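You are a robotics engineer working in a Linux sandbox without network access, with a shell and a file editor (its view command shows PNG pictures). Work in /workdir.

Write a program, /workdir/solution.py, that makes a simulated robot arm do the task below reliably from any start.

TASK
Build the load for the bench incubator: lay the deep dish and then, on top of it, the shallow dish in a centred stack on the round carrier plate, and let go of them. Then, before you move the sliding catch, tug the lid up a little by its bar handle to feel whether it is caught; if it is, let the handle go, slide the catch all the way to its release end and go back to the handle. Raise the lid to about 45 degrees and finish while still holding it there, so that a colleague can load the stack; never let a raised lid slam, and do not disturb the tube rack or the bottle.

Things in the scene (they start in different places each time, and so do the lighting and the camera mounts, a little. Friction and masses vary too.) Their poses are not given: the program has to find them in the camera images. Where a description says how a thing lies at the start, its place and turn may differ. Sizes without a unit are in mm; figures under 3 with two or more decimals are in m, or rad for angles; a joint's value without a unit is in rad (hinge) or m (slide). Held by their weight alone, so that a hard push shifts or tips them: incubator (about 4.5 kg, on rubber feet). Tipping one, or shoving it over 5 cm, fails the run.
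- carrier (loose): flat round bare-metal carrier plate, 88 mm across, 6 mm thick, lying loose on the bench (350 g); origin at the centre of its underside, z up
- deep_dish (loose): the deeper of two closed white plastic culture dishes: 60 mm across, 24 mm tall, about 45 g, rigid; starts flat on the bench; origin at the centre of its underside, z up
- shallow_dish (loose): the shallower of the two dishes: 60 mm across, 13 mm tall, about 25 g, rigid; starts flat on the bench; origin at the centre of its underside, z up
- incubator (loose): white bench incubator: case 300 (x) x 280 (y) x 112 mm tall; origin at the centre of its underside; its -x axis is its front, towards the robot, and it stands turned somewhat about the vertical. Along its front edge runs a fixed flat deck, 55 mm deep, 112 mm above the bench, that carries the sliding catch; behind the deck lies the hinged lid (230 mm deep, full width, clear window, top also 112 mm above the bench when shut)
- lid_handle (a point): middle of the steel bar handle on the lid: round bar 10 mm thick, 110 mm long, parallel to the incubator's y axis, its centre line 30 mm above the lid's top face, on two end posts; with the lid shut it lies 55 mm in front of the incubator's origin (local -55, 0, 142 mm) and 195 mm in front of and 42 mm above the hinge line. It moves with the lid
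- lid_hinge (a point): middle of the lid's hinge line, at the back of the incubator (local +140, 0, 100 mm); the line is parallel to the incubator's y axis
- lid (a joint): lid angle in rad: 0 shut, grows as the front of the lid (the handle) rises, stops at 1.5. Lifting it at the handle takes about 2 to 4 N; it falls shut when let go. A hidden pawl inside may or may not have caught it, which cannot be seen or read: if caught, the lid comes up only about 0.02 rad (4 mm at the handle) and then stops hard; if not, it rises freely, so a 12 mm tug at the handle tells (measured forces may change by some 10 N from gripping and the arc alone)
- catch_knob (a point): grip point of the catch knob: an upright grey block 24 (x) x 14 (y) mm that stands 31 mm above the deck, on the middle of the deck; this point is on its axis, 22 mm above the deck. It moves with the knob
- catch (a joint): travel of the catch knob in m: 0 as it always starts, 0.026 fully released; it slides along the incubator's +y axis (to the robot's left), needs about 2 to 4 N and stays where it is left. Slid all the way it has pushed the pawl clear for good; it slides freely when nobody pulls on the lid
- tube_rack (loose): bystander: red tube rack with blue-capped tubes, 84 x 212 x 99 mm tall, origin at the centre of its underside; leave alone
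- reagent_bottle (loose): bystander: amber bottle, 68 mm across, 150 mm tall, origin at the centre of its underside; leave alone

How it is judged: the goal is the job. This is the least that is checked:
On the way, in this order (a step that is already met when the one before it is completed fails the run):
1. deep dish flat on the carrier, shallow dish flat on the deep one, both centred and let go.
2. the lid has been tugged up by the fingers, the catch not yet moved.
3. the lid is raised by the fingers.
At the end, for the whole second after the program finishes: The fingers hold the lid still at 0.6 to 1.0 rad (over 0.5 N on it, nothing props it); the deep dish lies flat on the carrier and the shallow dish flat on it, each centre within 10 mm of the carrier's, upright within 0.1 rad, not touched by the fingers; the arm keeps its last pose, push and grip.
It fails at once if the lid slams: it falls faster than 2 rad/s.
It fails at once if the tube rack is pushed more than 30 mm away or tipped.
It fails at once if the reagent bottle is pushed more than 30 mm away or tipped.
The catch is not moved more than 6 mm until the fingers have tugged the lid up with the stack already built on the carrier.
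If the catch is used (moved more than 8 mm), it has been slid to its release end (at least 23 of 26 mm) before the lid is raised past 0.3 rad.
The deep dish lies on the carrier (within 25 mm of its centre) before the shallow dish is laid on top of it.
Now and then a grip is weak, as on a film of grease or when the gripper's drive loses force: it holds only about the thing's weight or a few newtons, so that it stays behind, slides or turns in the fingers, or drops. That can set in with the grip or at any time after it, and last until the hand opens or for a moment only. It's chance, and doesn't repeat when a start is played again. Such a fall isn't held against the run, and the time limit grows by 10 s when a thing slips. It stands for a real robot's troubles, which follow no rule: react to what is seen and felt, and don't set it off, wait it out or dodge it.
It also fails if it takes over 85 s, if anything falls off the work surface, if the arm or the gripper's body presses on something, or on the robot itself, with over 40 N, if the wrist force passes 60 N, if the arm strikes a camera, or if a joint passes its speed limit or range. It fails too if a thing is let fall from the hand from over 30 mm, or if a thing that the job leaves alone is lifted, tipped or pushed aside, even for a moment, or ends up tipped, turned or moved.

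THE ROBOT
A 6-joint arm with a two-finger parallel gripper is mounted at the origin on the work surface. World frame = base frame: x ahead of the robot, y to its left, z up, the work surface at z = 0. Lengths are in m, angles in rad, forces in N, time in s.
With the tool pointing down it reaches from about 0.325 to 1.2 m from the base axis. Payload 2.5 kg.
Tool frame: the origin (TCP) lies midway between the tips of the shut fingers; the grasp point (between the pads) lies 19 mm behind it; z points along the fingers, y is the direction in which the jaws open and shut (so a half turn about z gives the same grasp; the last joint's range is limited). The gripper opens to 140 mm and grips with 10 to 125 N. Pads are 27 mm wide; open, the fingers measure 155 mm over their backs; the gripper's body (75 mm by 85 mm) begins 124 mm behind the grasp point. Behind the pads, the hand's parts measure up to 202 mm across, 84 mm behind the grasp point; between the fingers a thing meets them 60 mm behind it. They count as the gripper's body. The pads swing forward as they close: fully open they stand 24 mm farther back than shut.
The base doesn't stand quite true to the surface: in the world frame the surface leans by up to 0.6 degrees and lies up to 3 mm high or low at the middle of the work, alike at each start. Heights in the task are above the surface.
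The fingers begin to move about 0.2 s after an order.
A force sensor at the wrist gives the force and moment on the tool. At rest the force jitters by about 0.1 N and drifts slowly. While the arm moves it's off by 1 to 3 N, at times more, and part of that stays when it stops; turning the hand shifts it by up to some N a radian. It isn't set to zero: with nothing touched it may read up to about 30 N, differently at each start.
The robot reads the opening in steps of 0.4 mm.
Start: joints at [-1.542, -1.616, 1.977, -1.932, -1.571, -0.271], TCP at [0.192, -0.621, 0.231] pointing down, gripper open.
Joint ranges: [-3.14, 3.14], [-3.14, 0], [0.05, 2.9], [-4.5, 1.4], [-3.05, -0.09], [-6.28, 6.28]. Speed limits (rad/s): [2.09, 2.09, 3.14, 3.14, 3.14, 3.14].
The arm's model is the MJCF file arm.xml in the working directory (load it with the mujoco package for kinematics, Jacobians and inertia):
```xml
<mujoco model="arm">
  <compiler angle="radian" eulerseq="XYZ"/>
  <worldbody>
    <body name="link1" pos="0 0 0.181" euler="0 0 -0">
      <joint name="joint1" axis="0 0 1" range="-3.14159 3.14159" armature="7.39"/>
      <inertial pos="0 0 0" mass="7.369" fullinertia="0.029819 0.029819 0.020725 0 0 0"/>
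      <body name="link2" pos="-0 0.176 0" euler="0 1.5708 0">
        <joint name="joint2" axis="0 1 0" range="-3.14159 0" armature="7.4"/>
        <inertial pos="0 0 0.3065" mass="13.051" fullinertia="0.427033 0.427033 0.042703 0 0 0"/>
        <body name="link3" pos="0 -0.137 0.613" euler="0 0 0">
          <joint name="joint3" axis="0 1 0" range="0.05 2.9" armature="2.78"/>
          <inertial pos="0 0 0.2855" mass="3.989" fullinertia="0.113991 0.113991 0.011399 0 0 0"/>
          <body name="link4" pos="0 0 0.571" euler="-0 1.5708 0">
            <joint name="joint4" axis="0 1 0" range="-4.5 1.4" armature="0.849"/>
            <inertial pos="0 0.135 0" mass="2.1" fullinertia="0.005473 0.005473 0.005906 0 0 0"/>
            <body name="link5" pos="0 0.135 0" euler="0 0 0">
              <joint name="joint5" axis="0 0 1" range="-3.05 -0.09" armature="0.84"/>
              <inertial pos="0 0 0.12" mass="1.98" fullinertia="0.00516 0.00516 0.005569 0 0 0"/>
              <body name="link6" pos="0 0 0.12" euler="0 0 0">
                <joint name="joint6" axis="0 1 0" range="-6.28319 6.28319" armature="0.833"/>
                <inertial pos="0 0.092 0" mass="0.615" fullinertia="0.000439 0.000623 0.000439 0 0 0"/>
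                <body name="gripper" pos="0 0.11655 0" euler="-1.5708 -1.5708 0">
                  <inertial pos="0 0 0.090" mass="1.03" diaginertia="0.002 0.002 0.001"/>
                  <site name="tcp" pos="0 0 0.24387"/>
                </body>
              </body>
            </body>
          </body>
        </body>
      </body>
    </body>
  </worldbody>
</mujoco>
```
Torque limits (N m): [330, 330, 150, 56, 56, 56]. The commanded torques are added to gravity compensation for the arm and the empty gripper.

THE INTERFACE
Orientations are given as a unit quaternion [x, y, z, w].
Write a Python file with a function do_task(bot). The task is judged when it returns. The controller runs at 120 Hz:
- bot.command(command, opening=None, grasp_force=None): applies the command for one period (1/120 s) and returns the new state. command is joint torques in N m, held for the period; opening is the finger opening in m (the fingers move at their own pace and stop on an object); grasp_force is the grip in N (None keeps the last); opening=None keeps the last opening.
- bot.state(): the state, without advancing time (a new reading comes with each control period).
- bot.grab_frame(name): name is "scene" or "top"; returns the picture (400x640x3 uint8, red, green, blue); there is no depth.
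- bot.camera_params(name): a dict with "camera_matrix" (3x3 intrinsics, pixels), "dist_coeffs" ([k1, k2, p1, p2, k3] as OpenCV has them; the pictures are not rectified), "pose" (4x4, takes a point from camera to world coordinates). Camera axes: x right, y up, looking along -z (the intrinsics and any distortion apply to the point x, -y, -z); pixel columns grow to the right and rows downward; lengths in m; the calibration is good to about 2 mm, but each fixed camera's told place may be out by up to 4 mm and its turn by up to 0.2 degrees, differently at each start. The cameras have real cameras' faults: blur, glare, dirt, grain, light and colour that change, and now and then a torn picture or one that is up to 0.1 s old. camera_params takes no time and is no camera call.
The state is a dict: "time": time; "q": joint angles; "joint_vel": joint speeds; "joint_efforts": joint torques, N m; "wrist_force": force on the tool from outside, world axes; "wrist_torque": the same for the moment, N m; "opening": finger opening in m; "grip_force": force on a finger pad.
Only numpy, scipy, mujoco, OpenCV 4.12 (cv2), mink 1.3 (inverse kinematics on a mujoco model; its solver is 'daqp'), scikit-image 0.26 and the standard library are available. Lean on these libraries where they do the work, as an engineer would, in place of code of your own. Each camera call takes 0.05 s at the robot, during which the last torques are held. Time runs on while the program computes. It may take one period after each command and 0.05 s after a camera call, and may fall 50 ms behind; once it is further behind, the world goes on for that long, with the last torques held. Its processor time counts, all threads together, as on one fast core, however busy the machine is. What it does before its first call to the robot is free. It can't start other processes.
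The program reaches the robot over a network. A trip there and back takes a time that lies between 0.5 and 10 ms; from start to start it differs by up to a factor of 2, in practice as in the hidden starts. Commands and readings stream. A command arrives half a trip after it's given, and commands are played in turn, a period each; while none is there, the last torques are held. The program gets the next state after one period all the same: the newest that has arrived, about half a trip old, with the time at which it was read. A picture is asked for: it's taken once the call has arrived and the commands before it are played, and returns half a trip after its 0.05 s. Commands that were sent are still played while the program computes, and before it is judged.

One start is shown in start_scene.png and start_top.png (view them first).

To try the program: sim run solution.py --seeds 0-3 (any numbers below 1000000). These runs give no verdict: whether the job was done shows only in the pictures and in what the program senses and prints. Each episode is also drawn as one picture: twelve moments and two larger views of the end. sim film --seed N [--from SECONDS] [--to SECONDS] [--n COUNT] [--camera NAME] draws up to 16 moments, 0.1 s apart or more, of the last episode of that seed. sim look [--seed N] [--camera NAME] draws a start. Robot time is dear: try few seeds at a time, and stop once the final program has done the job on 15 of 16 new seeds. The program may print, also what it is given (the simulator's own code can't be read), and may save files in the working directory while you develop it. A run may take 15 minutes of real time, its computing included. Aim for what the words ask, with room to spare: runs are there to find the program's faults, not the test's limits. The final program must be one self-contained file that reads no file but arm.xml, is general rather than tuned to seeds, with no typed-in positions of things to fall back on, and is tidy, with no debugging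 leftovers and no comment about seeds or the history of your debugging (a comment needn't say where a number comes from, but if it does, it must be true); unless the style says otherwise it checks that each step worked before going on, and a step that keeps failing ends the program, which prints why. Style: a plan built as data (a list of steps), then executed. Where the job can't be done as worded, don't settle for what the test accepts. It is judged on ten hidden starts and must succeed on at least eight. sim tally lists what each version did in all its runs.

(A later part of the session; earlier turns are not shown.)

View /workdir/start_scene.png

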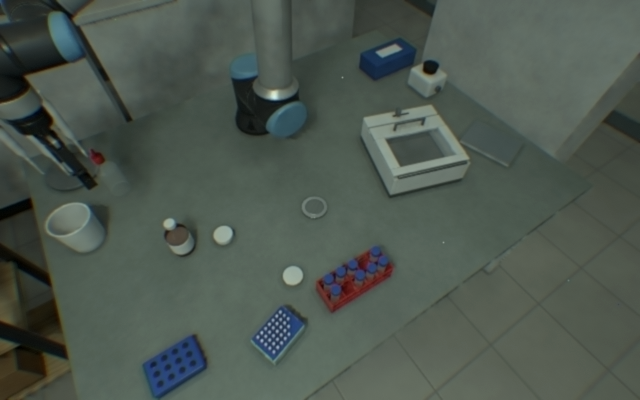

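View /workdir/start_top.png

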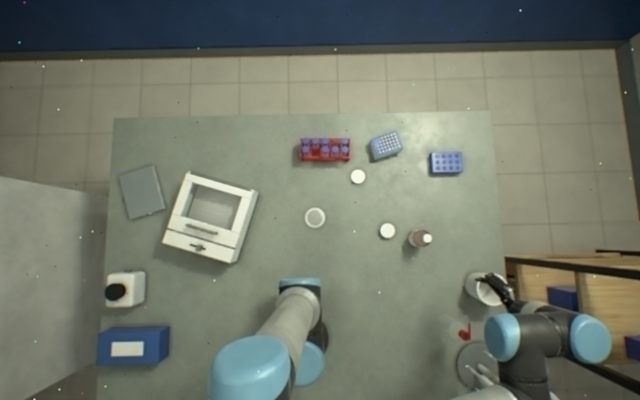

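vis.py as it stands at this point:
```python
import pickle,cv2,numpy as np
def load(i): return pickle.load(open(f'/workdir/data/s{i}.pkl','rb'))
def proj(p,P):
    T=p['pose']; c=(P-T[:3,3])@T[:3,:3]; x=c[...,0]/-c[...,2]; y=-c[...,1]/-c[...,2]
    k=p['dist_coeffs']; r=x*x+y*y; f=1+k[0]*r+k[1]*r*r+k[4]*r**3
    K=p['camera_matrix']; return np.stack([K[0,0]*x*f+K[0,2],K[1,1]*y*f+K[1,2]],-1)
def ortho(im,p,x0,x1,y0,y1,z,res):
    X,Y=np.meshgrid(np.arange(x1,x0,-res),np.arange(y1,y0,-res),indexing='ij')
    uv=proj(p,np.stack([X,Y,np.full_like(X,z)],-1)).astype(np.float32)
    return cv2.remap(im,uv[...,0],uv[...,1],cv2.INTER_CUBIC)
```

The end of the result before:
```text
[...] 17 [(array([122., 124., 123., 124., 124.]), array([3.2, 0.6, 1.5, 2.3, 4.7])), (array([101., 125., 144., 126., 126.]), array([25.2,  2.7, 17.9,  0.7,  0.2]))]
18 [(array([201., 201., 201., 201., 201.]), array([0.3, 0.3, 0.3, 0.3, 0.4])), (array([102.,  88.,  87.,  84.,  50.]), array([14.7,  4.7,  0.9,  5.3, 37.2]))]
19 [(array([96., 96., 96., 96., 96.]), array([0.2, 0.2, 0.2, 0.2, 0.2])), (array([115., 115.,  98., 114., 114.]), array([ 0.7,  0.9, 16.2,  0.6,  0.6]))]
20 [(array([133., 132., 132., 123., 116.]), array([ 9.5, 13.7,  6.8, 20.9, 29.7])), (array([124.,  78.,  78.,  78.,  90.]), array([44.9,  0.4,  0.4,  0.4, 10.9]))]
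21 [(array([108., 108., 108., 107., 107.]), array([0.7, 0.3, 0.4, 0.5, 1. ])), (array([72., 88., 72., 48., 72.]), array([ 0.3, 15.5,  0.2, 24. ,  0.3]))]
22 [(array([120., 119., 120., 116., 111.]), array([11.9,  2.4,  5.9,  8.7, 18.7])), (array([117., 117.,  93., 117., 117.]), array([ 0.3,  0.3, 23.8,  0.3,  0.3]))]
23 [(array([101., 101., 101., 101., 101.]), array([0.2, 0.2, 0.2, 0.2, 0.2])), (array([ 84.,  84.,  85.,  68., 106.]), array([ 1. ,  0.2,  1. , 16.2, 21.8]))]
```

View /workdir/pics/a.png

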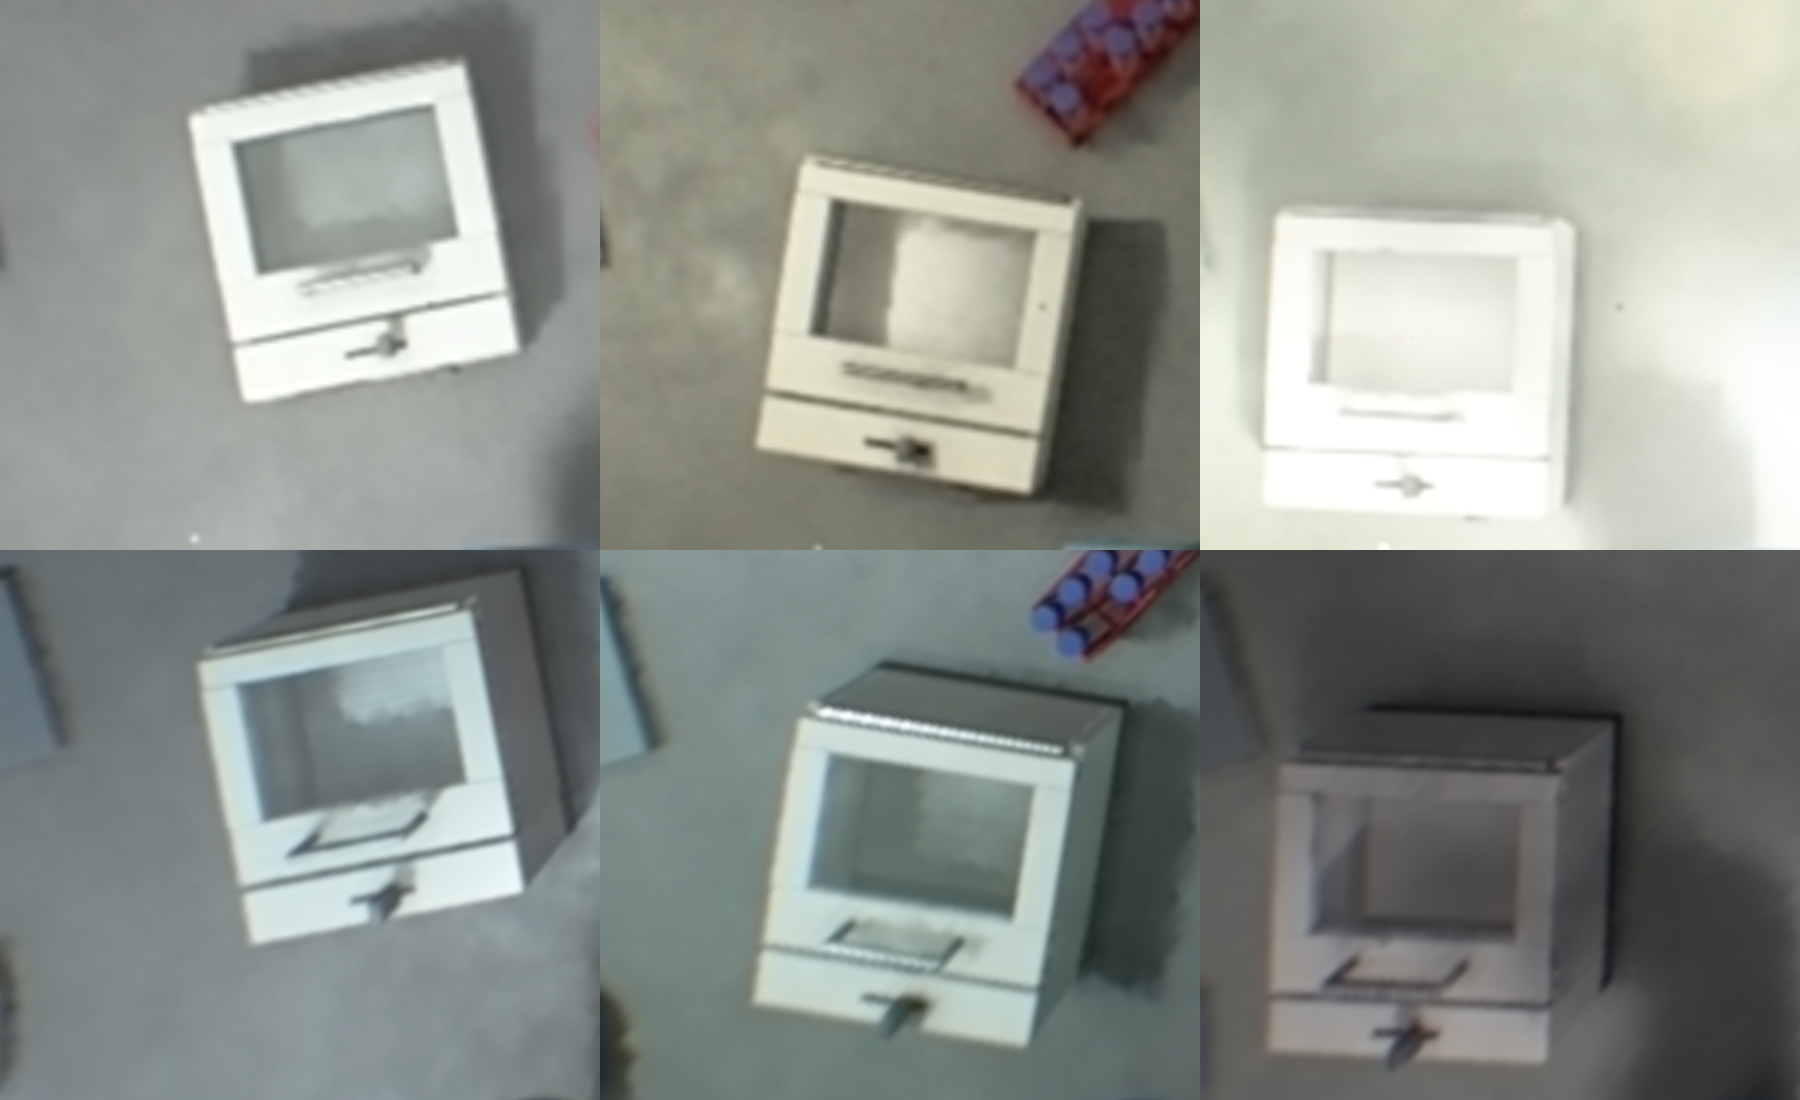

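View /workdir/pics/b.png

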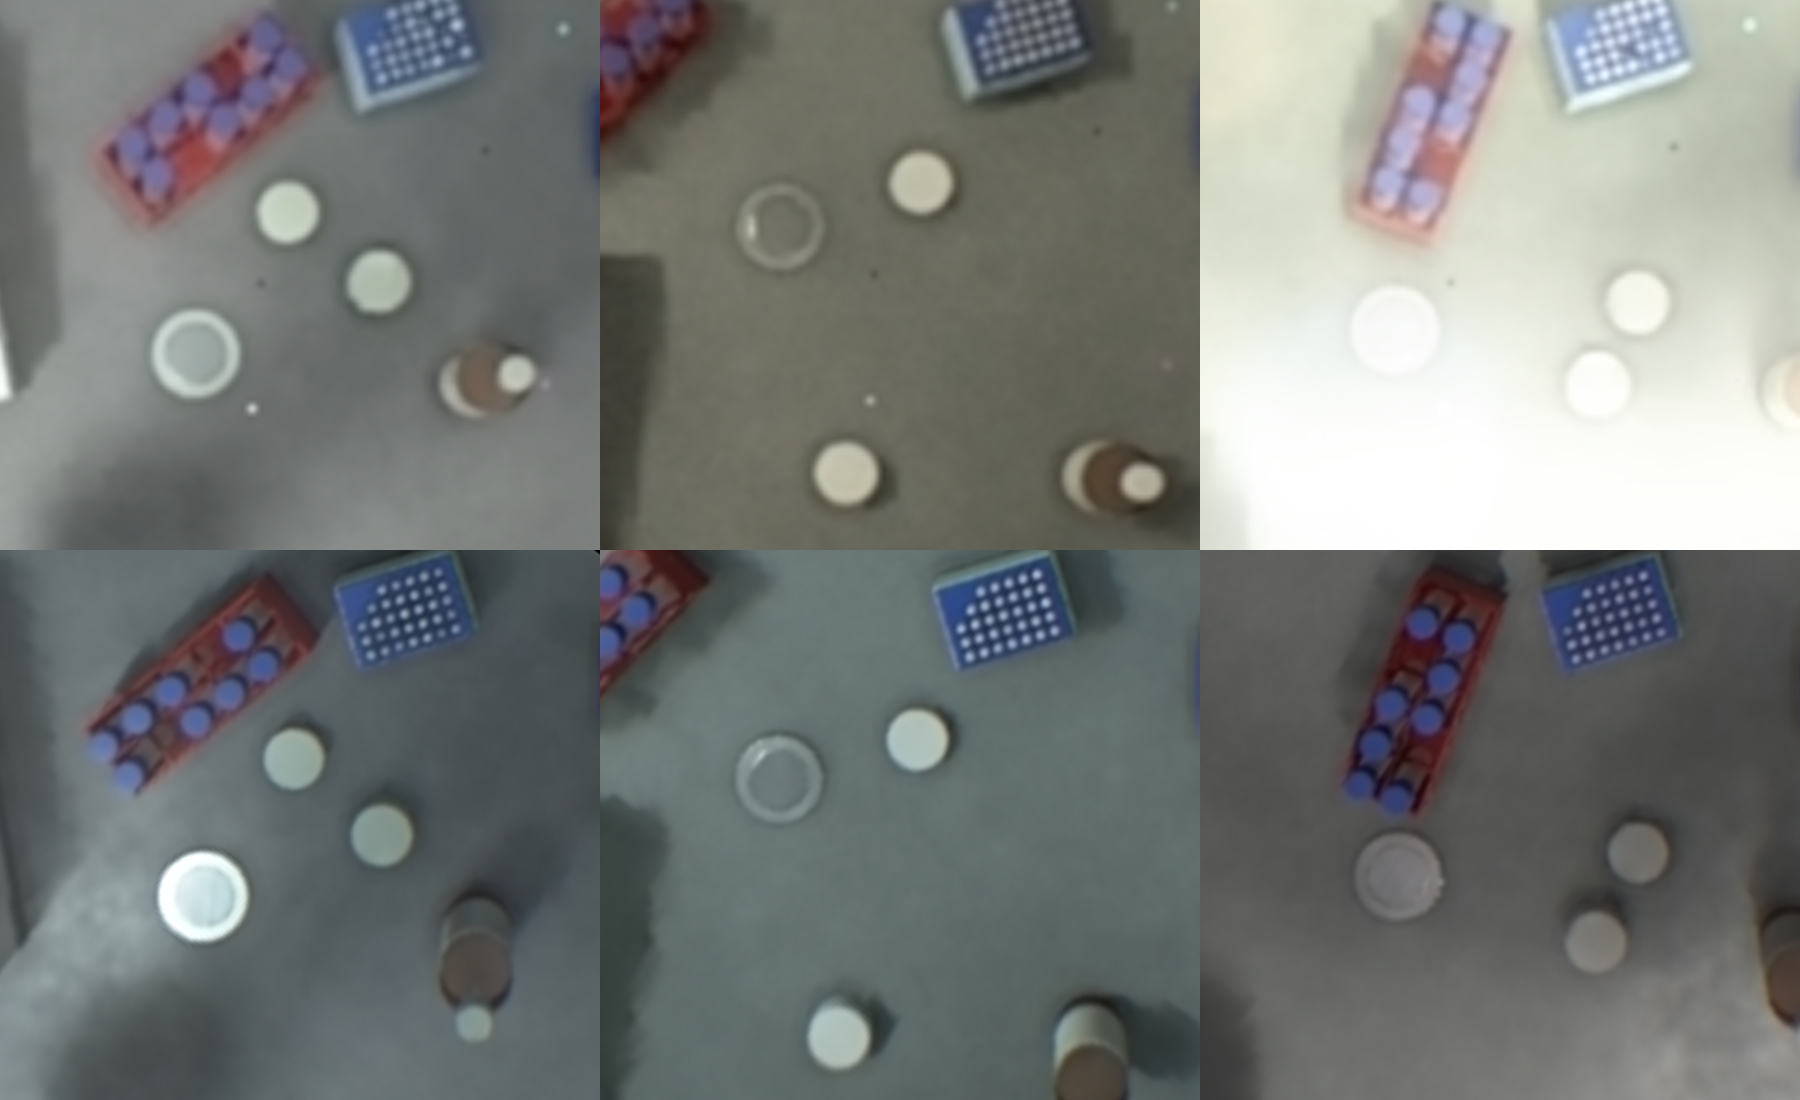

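```bash
cd /workdir; cat > ident.py <<'E'
import numpy as np, mujoco, pickle
m=mujoco.MjModel.from_xml_path('arm.xml'); d=mujoco.MjData(m)
def do_task(bot):
    s=bot.state(); q=s['q'].copy(); log=[]; M=np.zeros((6,6)); I=np.zeros(6)
    def go(q1,T,op=None,hold=0.4):
        nonlocal s,q,I
        q0=q; n=int(T*120)
        for k in range(n+int(hold*120)):
            u=min(k/n,1); p=u**3*(10-15*u+6*u*u); v=30*u*u*(1-u)**2/T; a=60*u*(1-u)*(1-2*u)/T/T
            qr=q0+(q1-q0)*p; vr=(q1-q0)*v; ar=(q1-q0)*a
            d.qpos[:]=s['q']; d.qvel[:]=0; mujoco.mj_forward(m,d); g=d.qfrc_bias.copy()
            d.qvel[:]=vr; mujoco.mj_forward(m,d); mujoco.mj_fullM(m,d,M) if False else None
            e=qr-s['q']; I+=e/120
            acc=ar+350*e+30*(vr-s['joint_vel'])+1200*I
            tau=np.zeros(6); mujoco.mj_mulM(m,d,tau,acc); tau+=d.qfrc_bias-g
            ff=np.zeros(6); mujoco.mj_mulM(m,d,ff,ar); ff+=d.qfrc_bias-g
            s=bot.command(tau,op,30)
            log.append(dict(s,qr=qr,vr=vr,tau=tau,ff=ff,g=g))
        q=q1
    a=q+np.array([0.3,-0.1,-0.1,0.2,0,0.3]); go(a,1.2,0.0)
    b=np.array([-0.3,-1.5,1.6,-1.67,-1.571,0.9]); go(b,1.8,0.08)
    D=np.array([.3,-.15,-.2,.5,.5,-1.0])
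    go(b+D,1.0,0.14); go(b,2.0,0.04); go(b+D*.05,1.0); go(b,1.0,hold=1)
    pickle.dump(log,open('data/ident.pkl','wb'))
E
sim run ident.py --seeds 0; python -c "import matplotlib; print(matplotlib.__version__)"; python -c "import mujoco;print(mujoco.__version__)"
```

```text
seed 0: ran (12.3 s)
  peaks (forces smoothed over 0.04 s; joint_speed as a share of its limit): {'wrist_N': 3.69, 'joint_speed': 0.59}
seed 0 drawn, picture: /workdir/pics/film_25_0.png
1 run
3.10.0
Traceback (most recent call last):
  File "<string>", line 1, in <module>
    import matplotlib; print(matplotlib.__version__)
    ^^^^^^^^^^^^^^^^^
ModuleNotFoundError: No module named 'matplotlib'
```

```bash
cd /workdir; cat > plot.py <<'E'
import cv2,numpy as np
C=[(0,0,220),(0,150,0),(220,0,0),(0,160,200),(200,0,200),(150,150,0),(0,0,0)]
def plot(fn,t,panels,W=1700,H=190):
    out=[]
    for name,Y in panels:
        Y=np.asarray(Y,float); Y=Y[:,None] if Y.ndim==1 else Y
        im=np.full((H,W,3),255,np.uint8); lo,hi=np.nanmin(Y),np.nanmax(Y); hi+=1e-9
        X=60+(t-t[0])/(t[-1]-t[0])*(W-70)
        st=max(1,int((t[-1]-t[0])/25)) if t[-1]-t[0]>5 else .25
        for k in np.arange(np.ceil(t[0]),t[-1],st):
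            x=int(60+(k-t[0])/(t[-1]-t[0])*(W-70)); cv2.line(im,(x,0),(x,H),(225,)*3); cv2.putText(im,'%g'%k,(x,H-2),0,.4,(0,0,0))
        for v in np.linspace(lo,hi,5):
            y=int(H-14-(v-lo)/(hi-lo)*(H-24)); cv2.line(im,(60,y),(W,y),(225,)*3); cv2.putText(im,'%.3g'%v,(0,y+4),0,.4,(0,0,0))
        for j in range(Y.shape[1]):
            cv2.polylines(im,[np.stack([X,H-14-(Y[:,j]-lo)/(hi-lo)*(H-24)],1).astype(np.int32)],False,C[j%7],1,cv2.LINE_AA)
        cv2.putText(im,name,(70,14),0,.5,(0,0,0)); out.append(im)
    cv2.imwrite(fn,np.vstack(out))
E
python - <<'E'
import pickle,numpy as np
from plot import plot
L=pickle.load(open('data/ident.pkl','rb')); A={k:np.array([l[k] for l in L]) for k in L[0]}
t=A['time']; print(np.unique(np.round(np.diff(t),4),return_counts=True), t[:4])
r=A['tau']-A['ff']
plot('pics/a.png',t,[('err mrad',1e3*(A['qr']-A['q'])),('vr',A['vr']),('res123',r[:,:3]),('res456',r[:,3:]),('F',A['wrist_force']-A['wrist_force'][0]),('T',A['wrist_torque']-A['wrist_torque'][0]),('open',A['opening']),('grip',A['grip_force'])],H=160)
for j in range(6):
    v=A['vr'][:,j]; k=abs(v)>0.03
    X=np.c_[np.sign(v),v,np.ones_like(v),A['ff'][:,j]][k]
    if k.sum(): c=np.linalg.lstsq(X,r[k,j],rcond=None)[0]; print(j,c.round(2),np.std(r[k,j]-X@c).round(2))
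E
```

View /workdir/pics/a.png

View /workdir/pics/film_25_0.png

```text
(array([0.0083, 0.0084]), array([879, 440])) [0.0083 0.0167 0.025  0.0333]
0 [ 0.12  4.51  0.04 -0.  ] 0.77
1 [ 0.09  3.54  0.02 -0.  ] 1.08
2 [ 0.05  1.38 -0.02 -0.  ] 0.46
3 [ 0.01  0.55 -0.   -0.03] 0.07
4 [ 0.02  0.52  0.   -0.03] 0.07
5 [ 0.02  0.52 -0.   -0.01] 0.06
```

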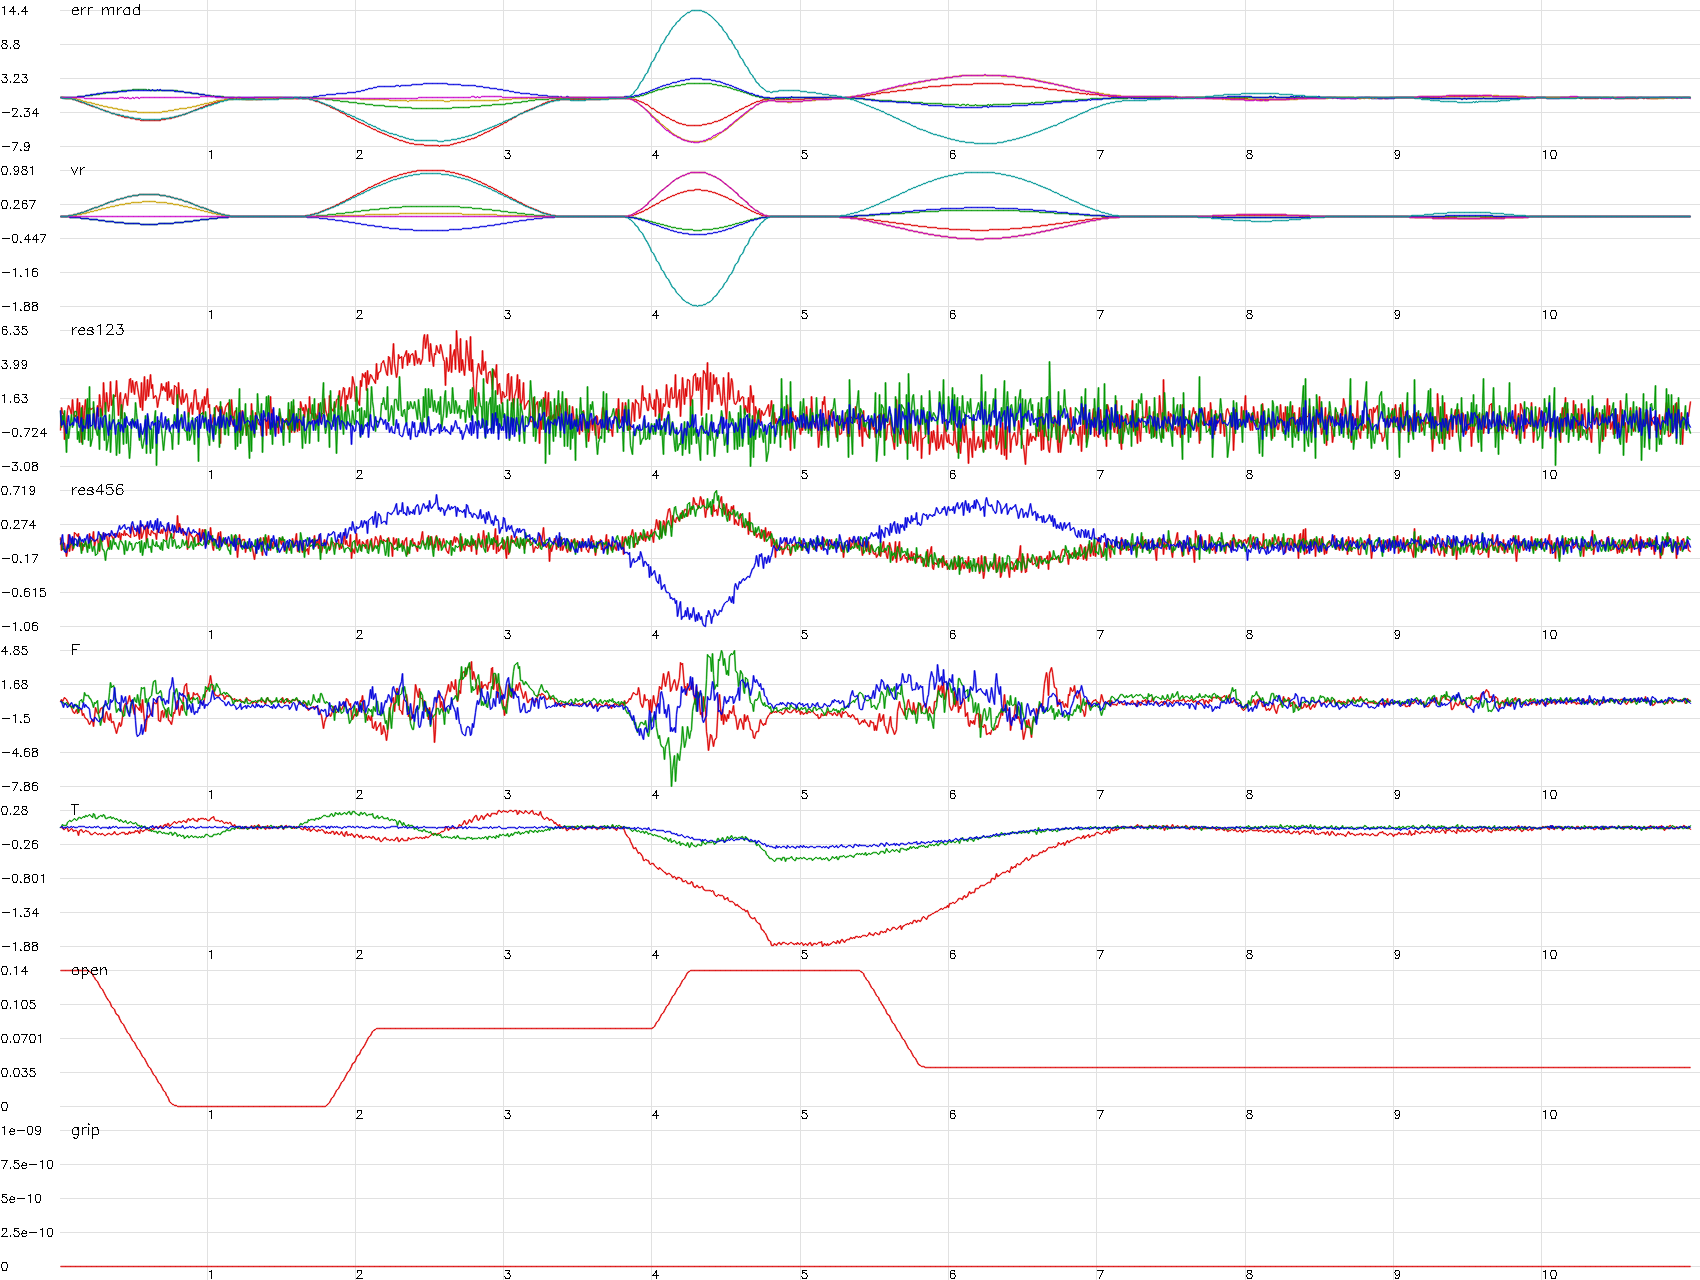

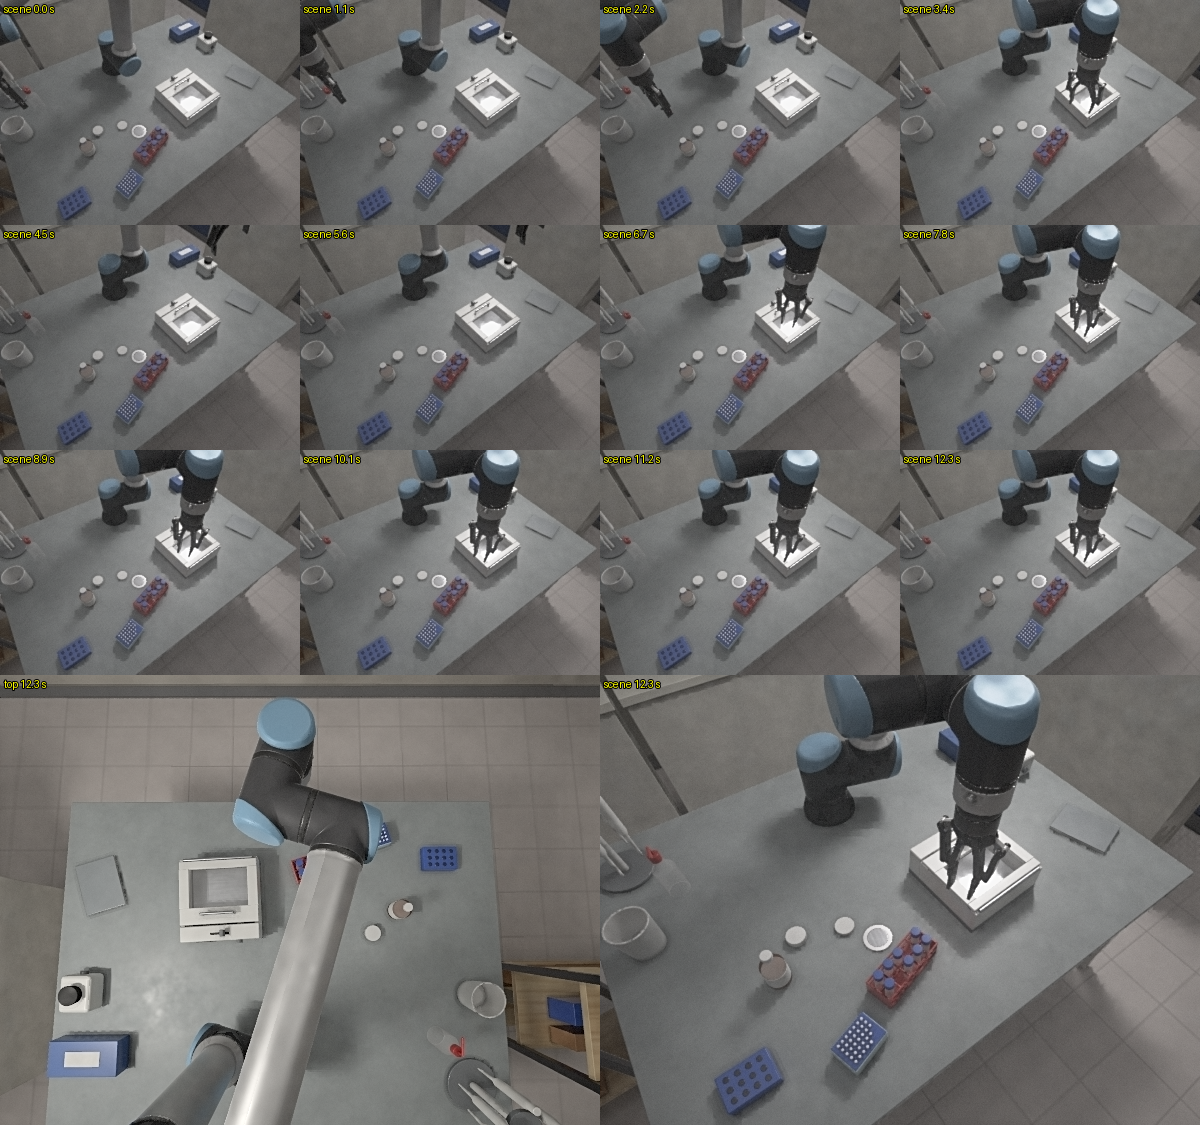

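```bash
cd /workdir; python - <<'E'
from vis import *
rows=[]
for i,c in ((20,'top'),(11,'top'),(14,'top'),(0,'scene'),(14,'scene'),(5,'scene')):
    d=load(i)
    rows.append(np.hstack([ (f[90:310,130:490] if c=='top' else f[90:310,150:510])[:,:,::-1] for f in d[c]]))
cv2.imwrite('pics/a.png',np.vstack(rows))
for i in range(24):
    d=load(i)
    for c in ('top','scene'):
        g=[np.log(cv2.cvtColor(f,cv2.COLOR_RGB2GRAY).astype(np.float32)+10)[60:340,100:540] for f in d[c]]
        g=[cv2.GaussianBlur(x,(0,0),1)-cv2.GaussianBlur(x,(0,0),4) for x in g]
        print(i,c,np.abs([cv2.phaseCorrelate(g[0],x)[0] for x in g[1:]]).max().round(2),end=' | ')
    print()
E
```

View /workdir/pics/a.png

```text
0 top 0.01 | 0 scene 0.03 | 
1 top 0.01 | 1 scene 0.01 | 
2 top 0.01 | 2 scene 0.01 | 
3 top 0.04 | 3 scene 0.01 | 
4 top 0.01 | 4 scene 0.02 | 
5 top 0.0 | 5 scene 0.01 | 
6 top 0.03 | 6 scene 0.03 | 
7 top 0.01 | 7 scene 0.02 | 
8 top 0.02 | 8 scene 0.02 | 
9 top 0.05 | 9 scene 0.02 | 
10 top 0.01 | 10 scene 0.03 | 
11 top 0.02 | 11 scene 0.01 | 
12 top 0.01 | 12 scene 0.01 | 
13 top 0.03 | 13 scene 0.03 | 
14 top 0.01 | 14 scene 0.05 | 
15 top 0.01 | 15 scene 0.02 | 
16 top 0.04 | 16 scene 0.01 | 
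17 top 0.01 | 17 scene 0.01 | 
18 top 0.01 | 18 scene 0.01 | 
19 top 0.01 | 19 scene 0.02 | 
20 top 0.01 | 20 scene 0.01 | 
21 top 0.01 | 21 scene 0.02 | 
22 top 0.02 | 22 scene 0.02 | 
23 top 0.01 | 23 scene 0.01 |
```

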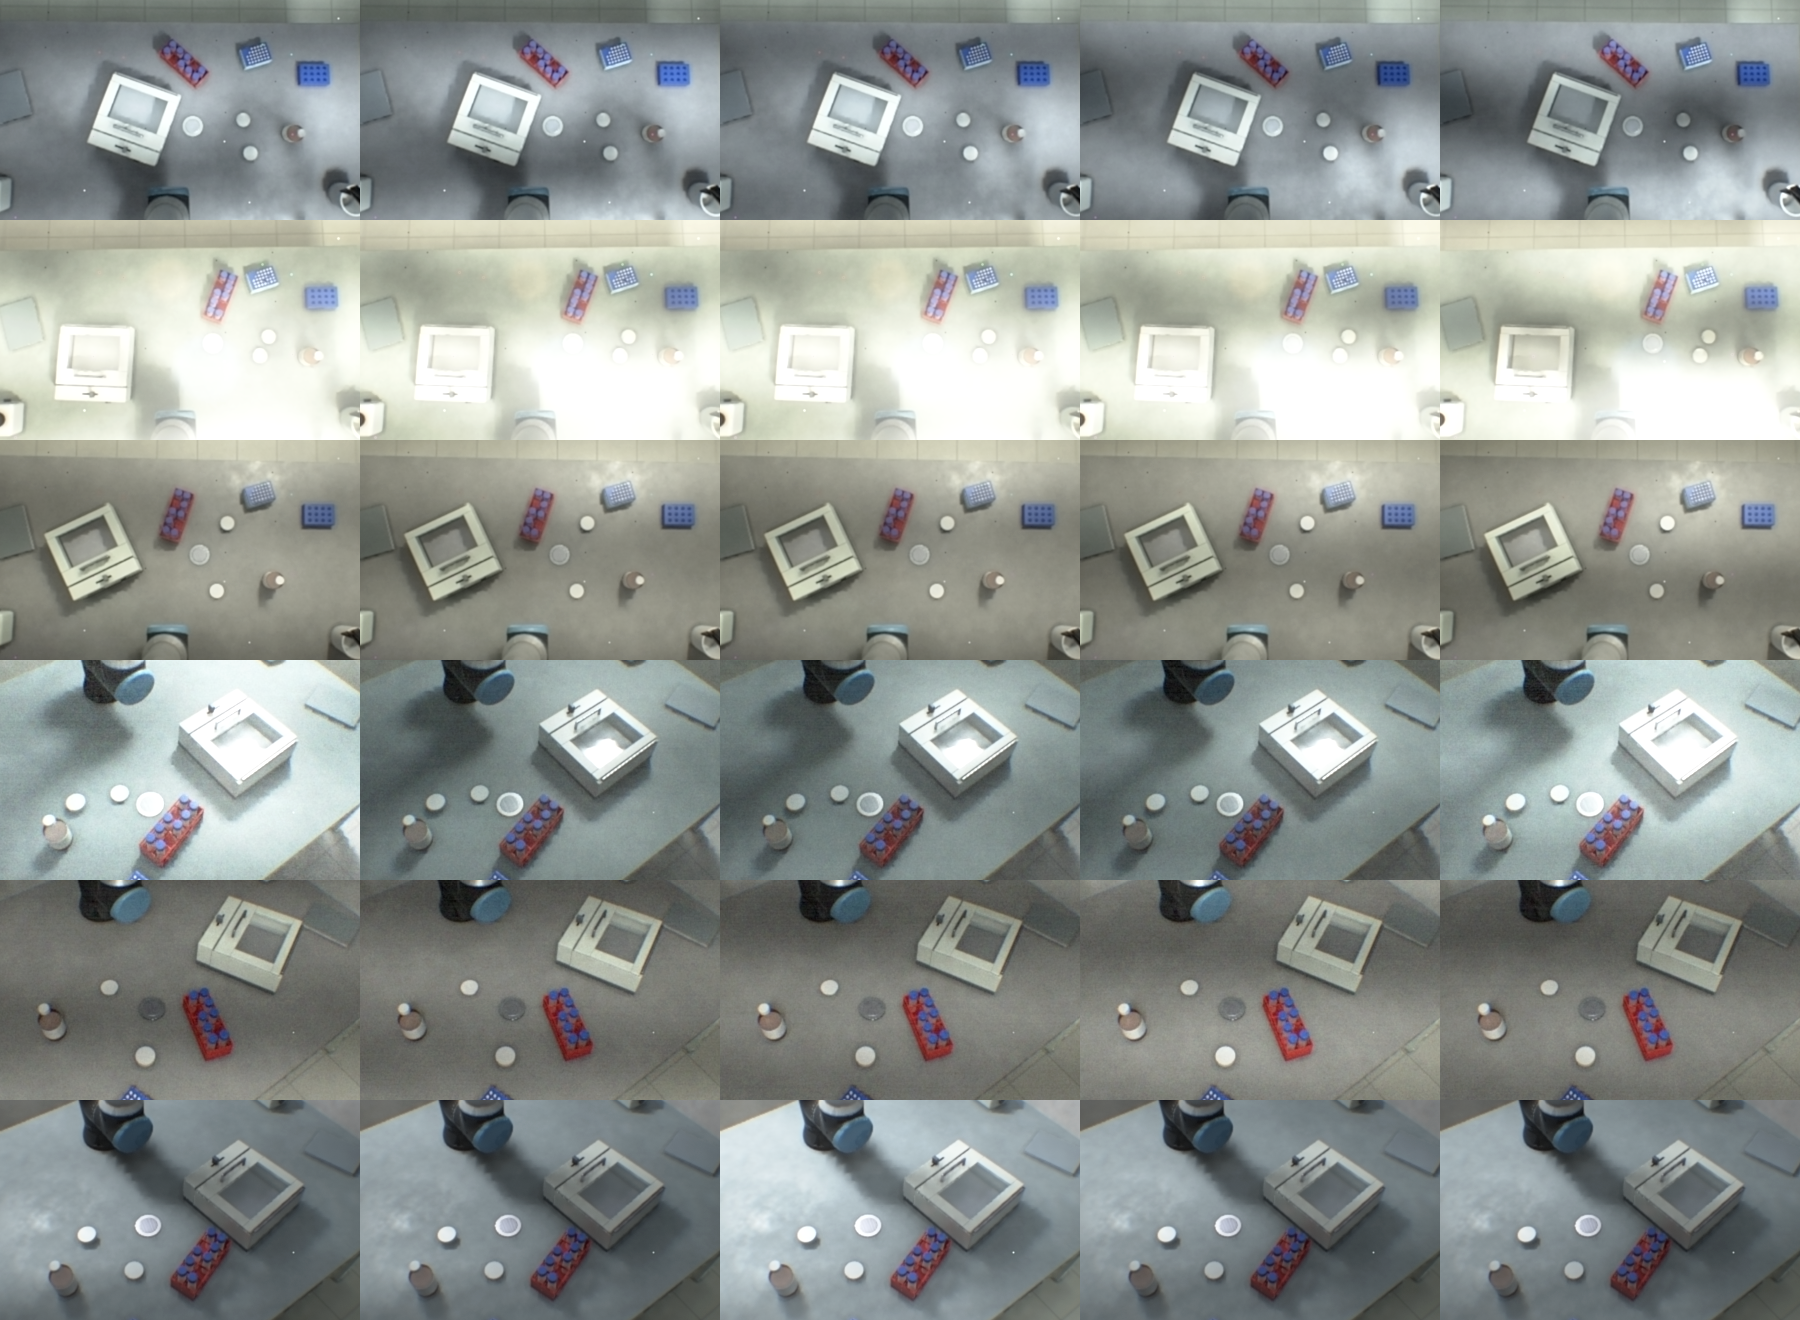

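```bash
cd /workdir; cat > per0.py <<'E'
from vis import *
from scipy import ndimage
from scipy.optimize import minimize
import time
def gray(d,c): return np.log(np.mean(d[c],(0,3)).astype(np.float32)+10)
def samp(g,p,P):
    uv=proj(p,P).astype(np.float32); return cv2.remap(g,uv[...,0],uv[...,1],cv2.INTER_CUBIC,borderMode=cv2.BORDER_REPLICATE)
def local(g,p,pose,res=.001,z=.112):
    X,Y=np.meshgrid(np.arange(.2,-.2001,-res),np.arange(.2,-.2001,-res),indexing='ij')
    c,s=np.cos(pose[2]),np.sin(pose[2])
    return samp(g,p,np.stack([pose[0]+c*X-s*Y,pose[1]+s*X+c*Y,0*X+z],-1))
# segments (x0,y0,x1,y1,nx,ny): n points to the brighter side
SEG=[(-.15,-.14,-.15,.14,1,0),(-.15,.14,.14,.14,0,-1),(-.15,-.14,.14,-.14,0,1),(-.088,-.14,-.088,.14,1,0),(-.097,-.14,-.097,.14,-1,0),
(-.03,.1,.1,.1,0,1),(-.03,-.1,.1,-.1,0,-1),(.105,-.1,.105,.1,1,0),(-.03,-.1,-.03,.1,-1,0)]
P=np.vstack([np.linspace(s[:2],s[2:4],60) for s in SEG]); N=np.repeat([s[4:] for s in SEG],60,0).astype(float)
res=.004; xs=np.arange(.15,1.0,res); ys=np.arange(-.3,.8,res)
X,Y=np.meshgrid(xs,ys,indexing='ij'); out={}
for i in range(24):
    d=load(i); r=[]
    for c in ('top','scene'):
        g=gray(d,c); o=samp(g,d[c+'_p'],np.stack([X,Y,0*X+.112],-1))
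        gx,gy=np.gradient(cv2.GaussianBlur(o,(0,0),.7)); n=np.hypot(gx,gy); n=np.hypot(n,3*np.median(n)); gx/=n; gy/=n
        best=(-1,)
        for a in np.radians(np.arange(-60,61,2)):
            R=np.array([[np.cos(a),-np.sin(a)],[np.sin(a),np.cos(a)]]); ij=np.round(P@R.T/res).astype(int)+55; nn=N@R.T
            k=np.zeros((2,111,111),np.float32)
            for j in (0,1): np.add.at(k[j],tuple(ij.T),nn[:,j]/len(P))
            S=cv2.filter2D(gx,-1,k[0])+cv2.filter2D(gy,-1,k[1]); m=np.unravel_index(S.argmax(),S.shape)
            if S[m]>best[0]: best=(S[m],xs[m[0]],ys[m[1]],a)
        def f(v):
            a=v[2]*5;R=np.array([[np.cos(a),-np.sin(a)],[np.sin(a),np.cos(a)]]); ij=((P@R.T+v[:2]-[xs[0],ys[0]])/res).T; nn=N@R.T
            return -np.mean(ndimage.map_coordinates(gx,ij,order=1)*nn[:,0]+ndimage.map_coordinates(gy,ij,order=1)*nn[:,1])
        v0=np.array(best[1:])*[1,1,.2]
        v=minimize(f,v0,method='Nelder-Mead',options=dict(initial_simplex=np.vstack([v0,v0+np.eye(3)*.003]),xatol=1e-4)); pose=v.x*[1,1,5]
        L=local(g,d[c+'_p'],pose); out.setdefault(c,[]).append((L-L.mean())/L.std()); r.append(np.r_[-v.fun,pose].round(3))
    print(i,r)
ims=[]
for c in out:
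    m=np.mean(out[c],0); np.save(f'data/mean_{c}.npy',m); im=cv2.resize(cv2.normalize(m,None,0,255,32).astype(np.uint8),None,fx=2,fy=2); ims.append(im)
cv2.imwrite('pics/a.png',np.hstack(ims))
from scipy.signal import find_peaks
for c in out:
    m=np.mean(out[c],0)
    for nm,pr in (('x @y70..90',m[:,110:130].mean(1)),('x @y-90..-70',m[:,270:290].mean(1)),('y @x 0..80',m[120:200].mean(0)),('y deck',m[335:345].mean(0)),('y slot',m[320:325].mean(0))):
        g=-np.gradient(pr); k=find_peaks(abs(g),height=.03)[0]; print(c,nm,[(200-j,round(float(g[j]),2)) for j in k.tolist()])
E
python per0.py
```

View /workdir/pics/a.png

```text
0 [array([0.946, 0.56 , 0.216, 0.053]), array([0.785, 0.551, 0.22 , 0.052])]
1 [array([0.956, 0.573, 0.198, 0.191]), array([0.917, 0.579, 0.189, 0.191])]
2 [array([0.96 , 0.473, 0.283, 0.016]), array([0.891, 0.476, 0.284, 0.015])]
3 [array([ 0.905,  0.478,  0.232, -0.162]), array([ 0.921,  0.474,  0.235, -0.16 ])]
4 [array([0.929, 0.543, 0.242, 0.109]), array([0.775, 0.542, 0.243, 0.113])]
5 [array([0.932, 0.585, 0.221, 0.13 ]), array([0.88 , 0.582, 0.225, 0.134])]
6 [array([ 0.96 ,  0.531,  0.34 , -0.   ]), array([0.924, 0.535, 0.34 , 0.   ])]
7 [array([0.962, 0.511, 0.233, 0.146]), array([0.886, 0.512, 0.237, 0.142])]
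8 [array([0.93 , 0.504, 0.282, 0.284]), array([0.89 , 0.51 , 0.28 , 0.285])]
9 [array([ 0.794,  0.528,  0.18 , -0.014]), array([ 0.763,  0.52 ,  0.182, -0.017])]
10 [array([ 0.962,  0.525,  0.172, -0.014]), array([ 0.781,  0.528,  0.176, -0.017])]
11 [array([ 0.791,  0.44 ,  0.338, -0.043]), array([ 0.78 ,  0.443,  0.338, -0.037])]
12 [array([ 0.953,  0.482,  0.319, -0.119]), array([ 0.822,  0.489,  0.314, -0.123])]
13 [array([ 0.551,  0.583,  0.233, -0.155]), array([ 0.774,  0.58 ,  0.232, -0.161])]
14 [array([0.965, 0.536, 0.321, 0.473]), array([0.911, 0.537, 0.324, 0.47 ])]
15 [array([ 0.962,  0.54 ,  0.214, -0.664]), array([ 0.855,  0.544,  0.212, -0.669])]
16 [array([ 0.951,  0.617,  0.217, -0.491]), array([ 0.858,  0.624,  0.223, -0.496])]
17 [array([0.958, 0.533, 0.226, 0.196]), array([0.809, 0.54 , 0.22 , 0.194])]
18 [array([ 0.73 ,  0.49 ,  0.337, -0.182]), array([ 0.861,  0.499,  0.337, -0.187])]
19 [array([ 0.956,  0.465,  0.313, -0.106]), array([ 0.81 ,  0.461,  0.315, -0.112])]
20 [array([ 0.946,  0.522,  0.144, -0.344]), array([ 0.904,  0.527,  0.142, -0.348])]
21 [array([ 0.933,  0.58 ,  0.2  , -0.559]), array([ 0.898,  0.576,  0.199, -0.559])]
22 [array([0.907, 0.484, 0.283, 0.507]), array([0.961, 0.482, 0.287, 0.507])]
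23 [array([ 0.953,  0.537,  0.185, -0.281]), array([ 0.87 ,  0.536,  0.19 , -0.283])]
top x @y70..90 [(149, -0.15), (138, -0.18), (107, 0.28), (99, -0.04), (-29, -0.23), (-90, 0.3), (-96, -0.28), (-151, 0.27)]
top x @y-90..-70 [(150, -0.17), (138, -0.18), (108, 0.23), (99, -0.04), (-30, -0.16), (-90, 0.29), (-96, -0.28), (-152, 0.36), (-160, -0.09)]
top y @x 0..80 [(143, -0.22), (103, 0.2), (88, -0.06), (-102, -0.15), (-140, 0.18), (-165, -0.04)]
top y deck [(142, -0.18), (2, 0.07), (-15, -0.05), (-140, 0.18), (-147, 0.12), (-163, -0.04)]
top y slot [(142, -0.19), (34, 0.13), (-10, 0.14), (-21, -0.07), (-29, -0.21), (-139, 0.17), (-148, 0.13), (-164, -0.05)]
scene x @y70..90 [(158, 0.06), (151, -0.19), (144, 0.14), (138, -0.32), (109, 0.24), (-29, -0.2), (-62, 0.06), (-78, -0.04), (-89, 0.17), (-97, -0.21), (-151, 0.17)]
scene x @y-90..-70 [(175, -0.03), (157, 0.06), (151, -0.26), (144, 0.19), (138, -0.31), (109, 0.16), (-29, -0.2), (-90, 0.24), (-97, -0.22), (-151, 0.21)]
scene y @x 0..80 [(142, -0.18), (104, 0.14), (-103, -0.21), (-141, 0.24), (-159, 0.03), (-185, 0.05), (-193, 0.05)]
scene y deck [(139, -0.15), (5, 0.12), (-14, -0.22), (-31, -0.04), (-140, 0.22)]
scene y slot [(139, -0.15), (32, 0.1), (16, 0.03), (-3, 0.17), (-15, -0.13), (-32, -0.16), (-140, 0.23)]
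```

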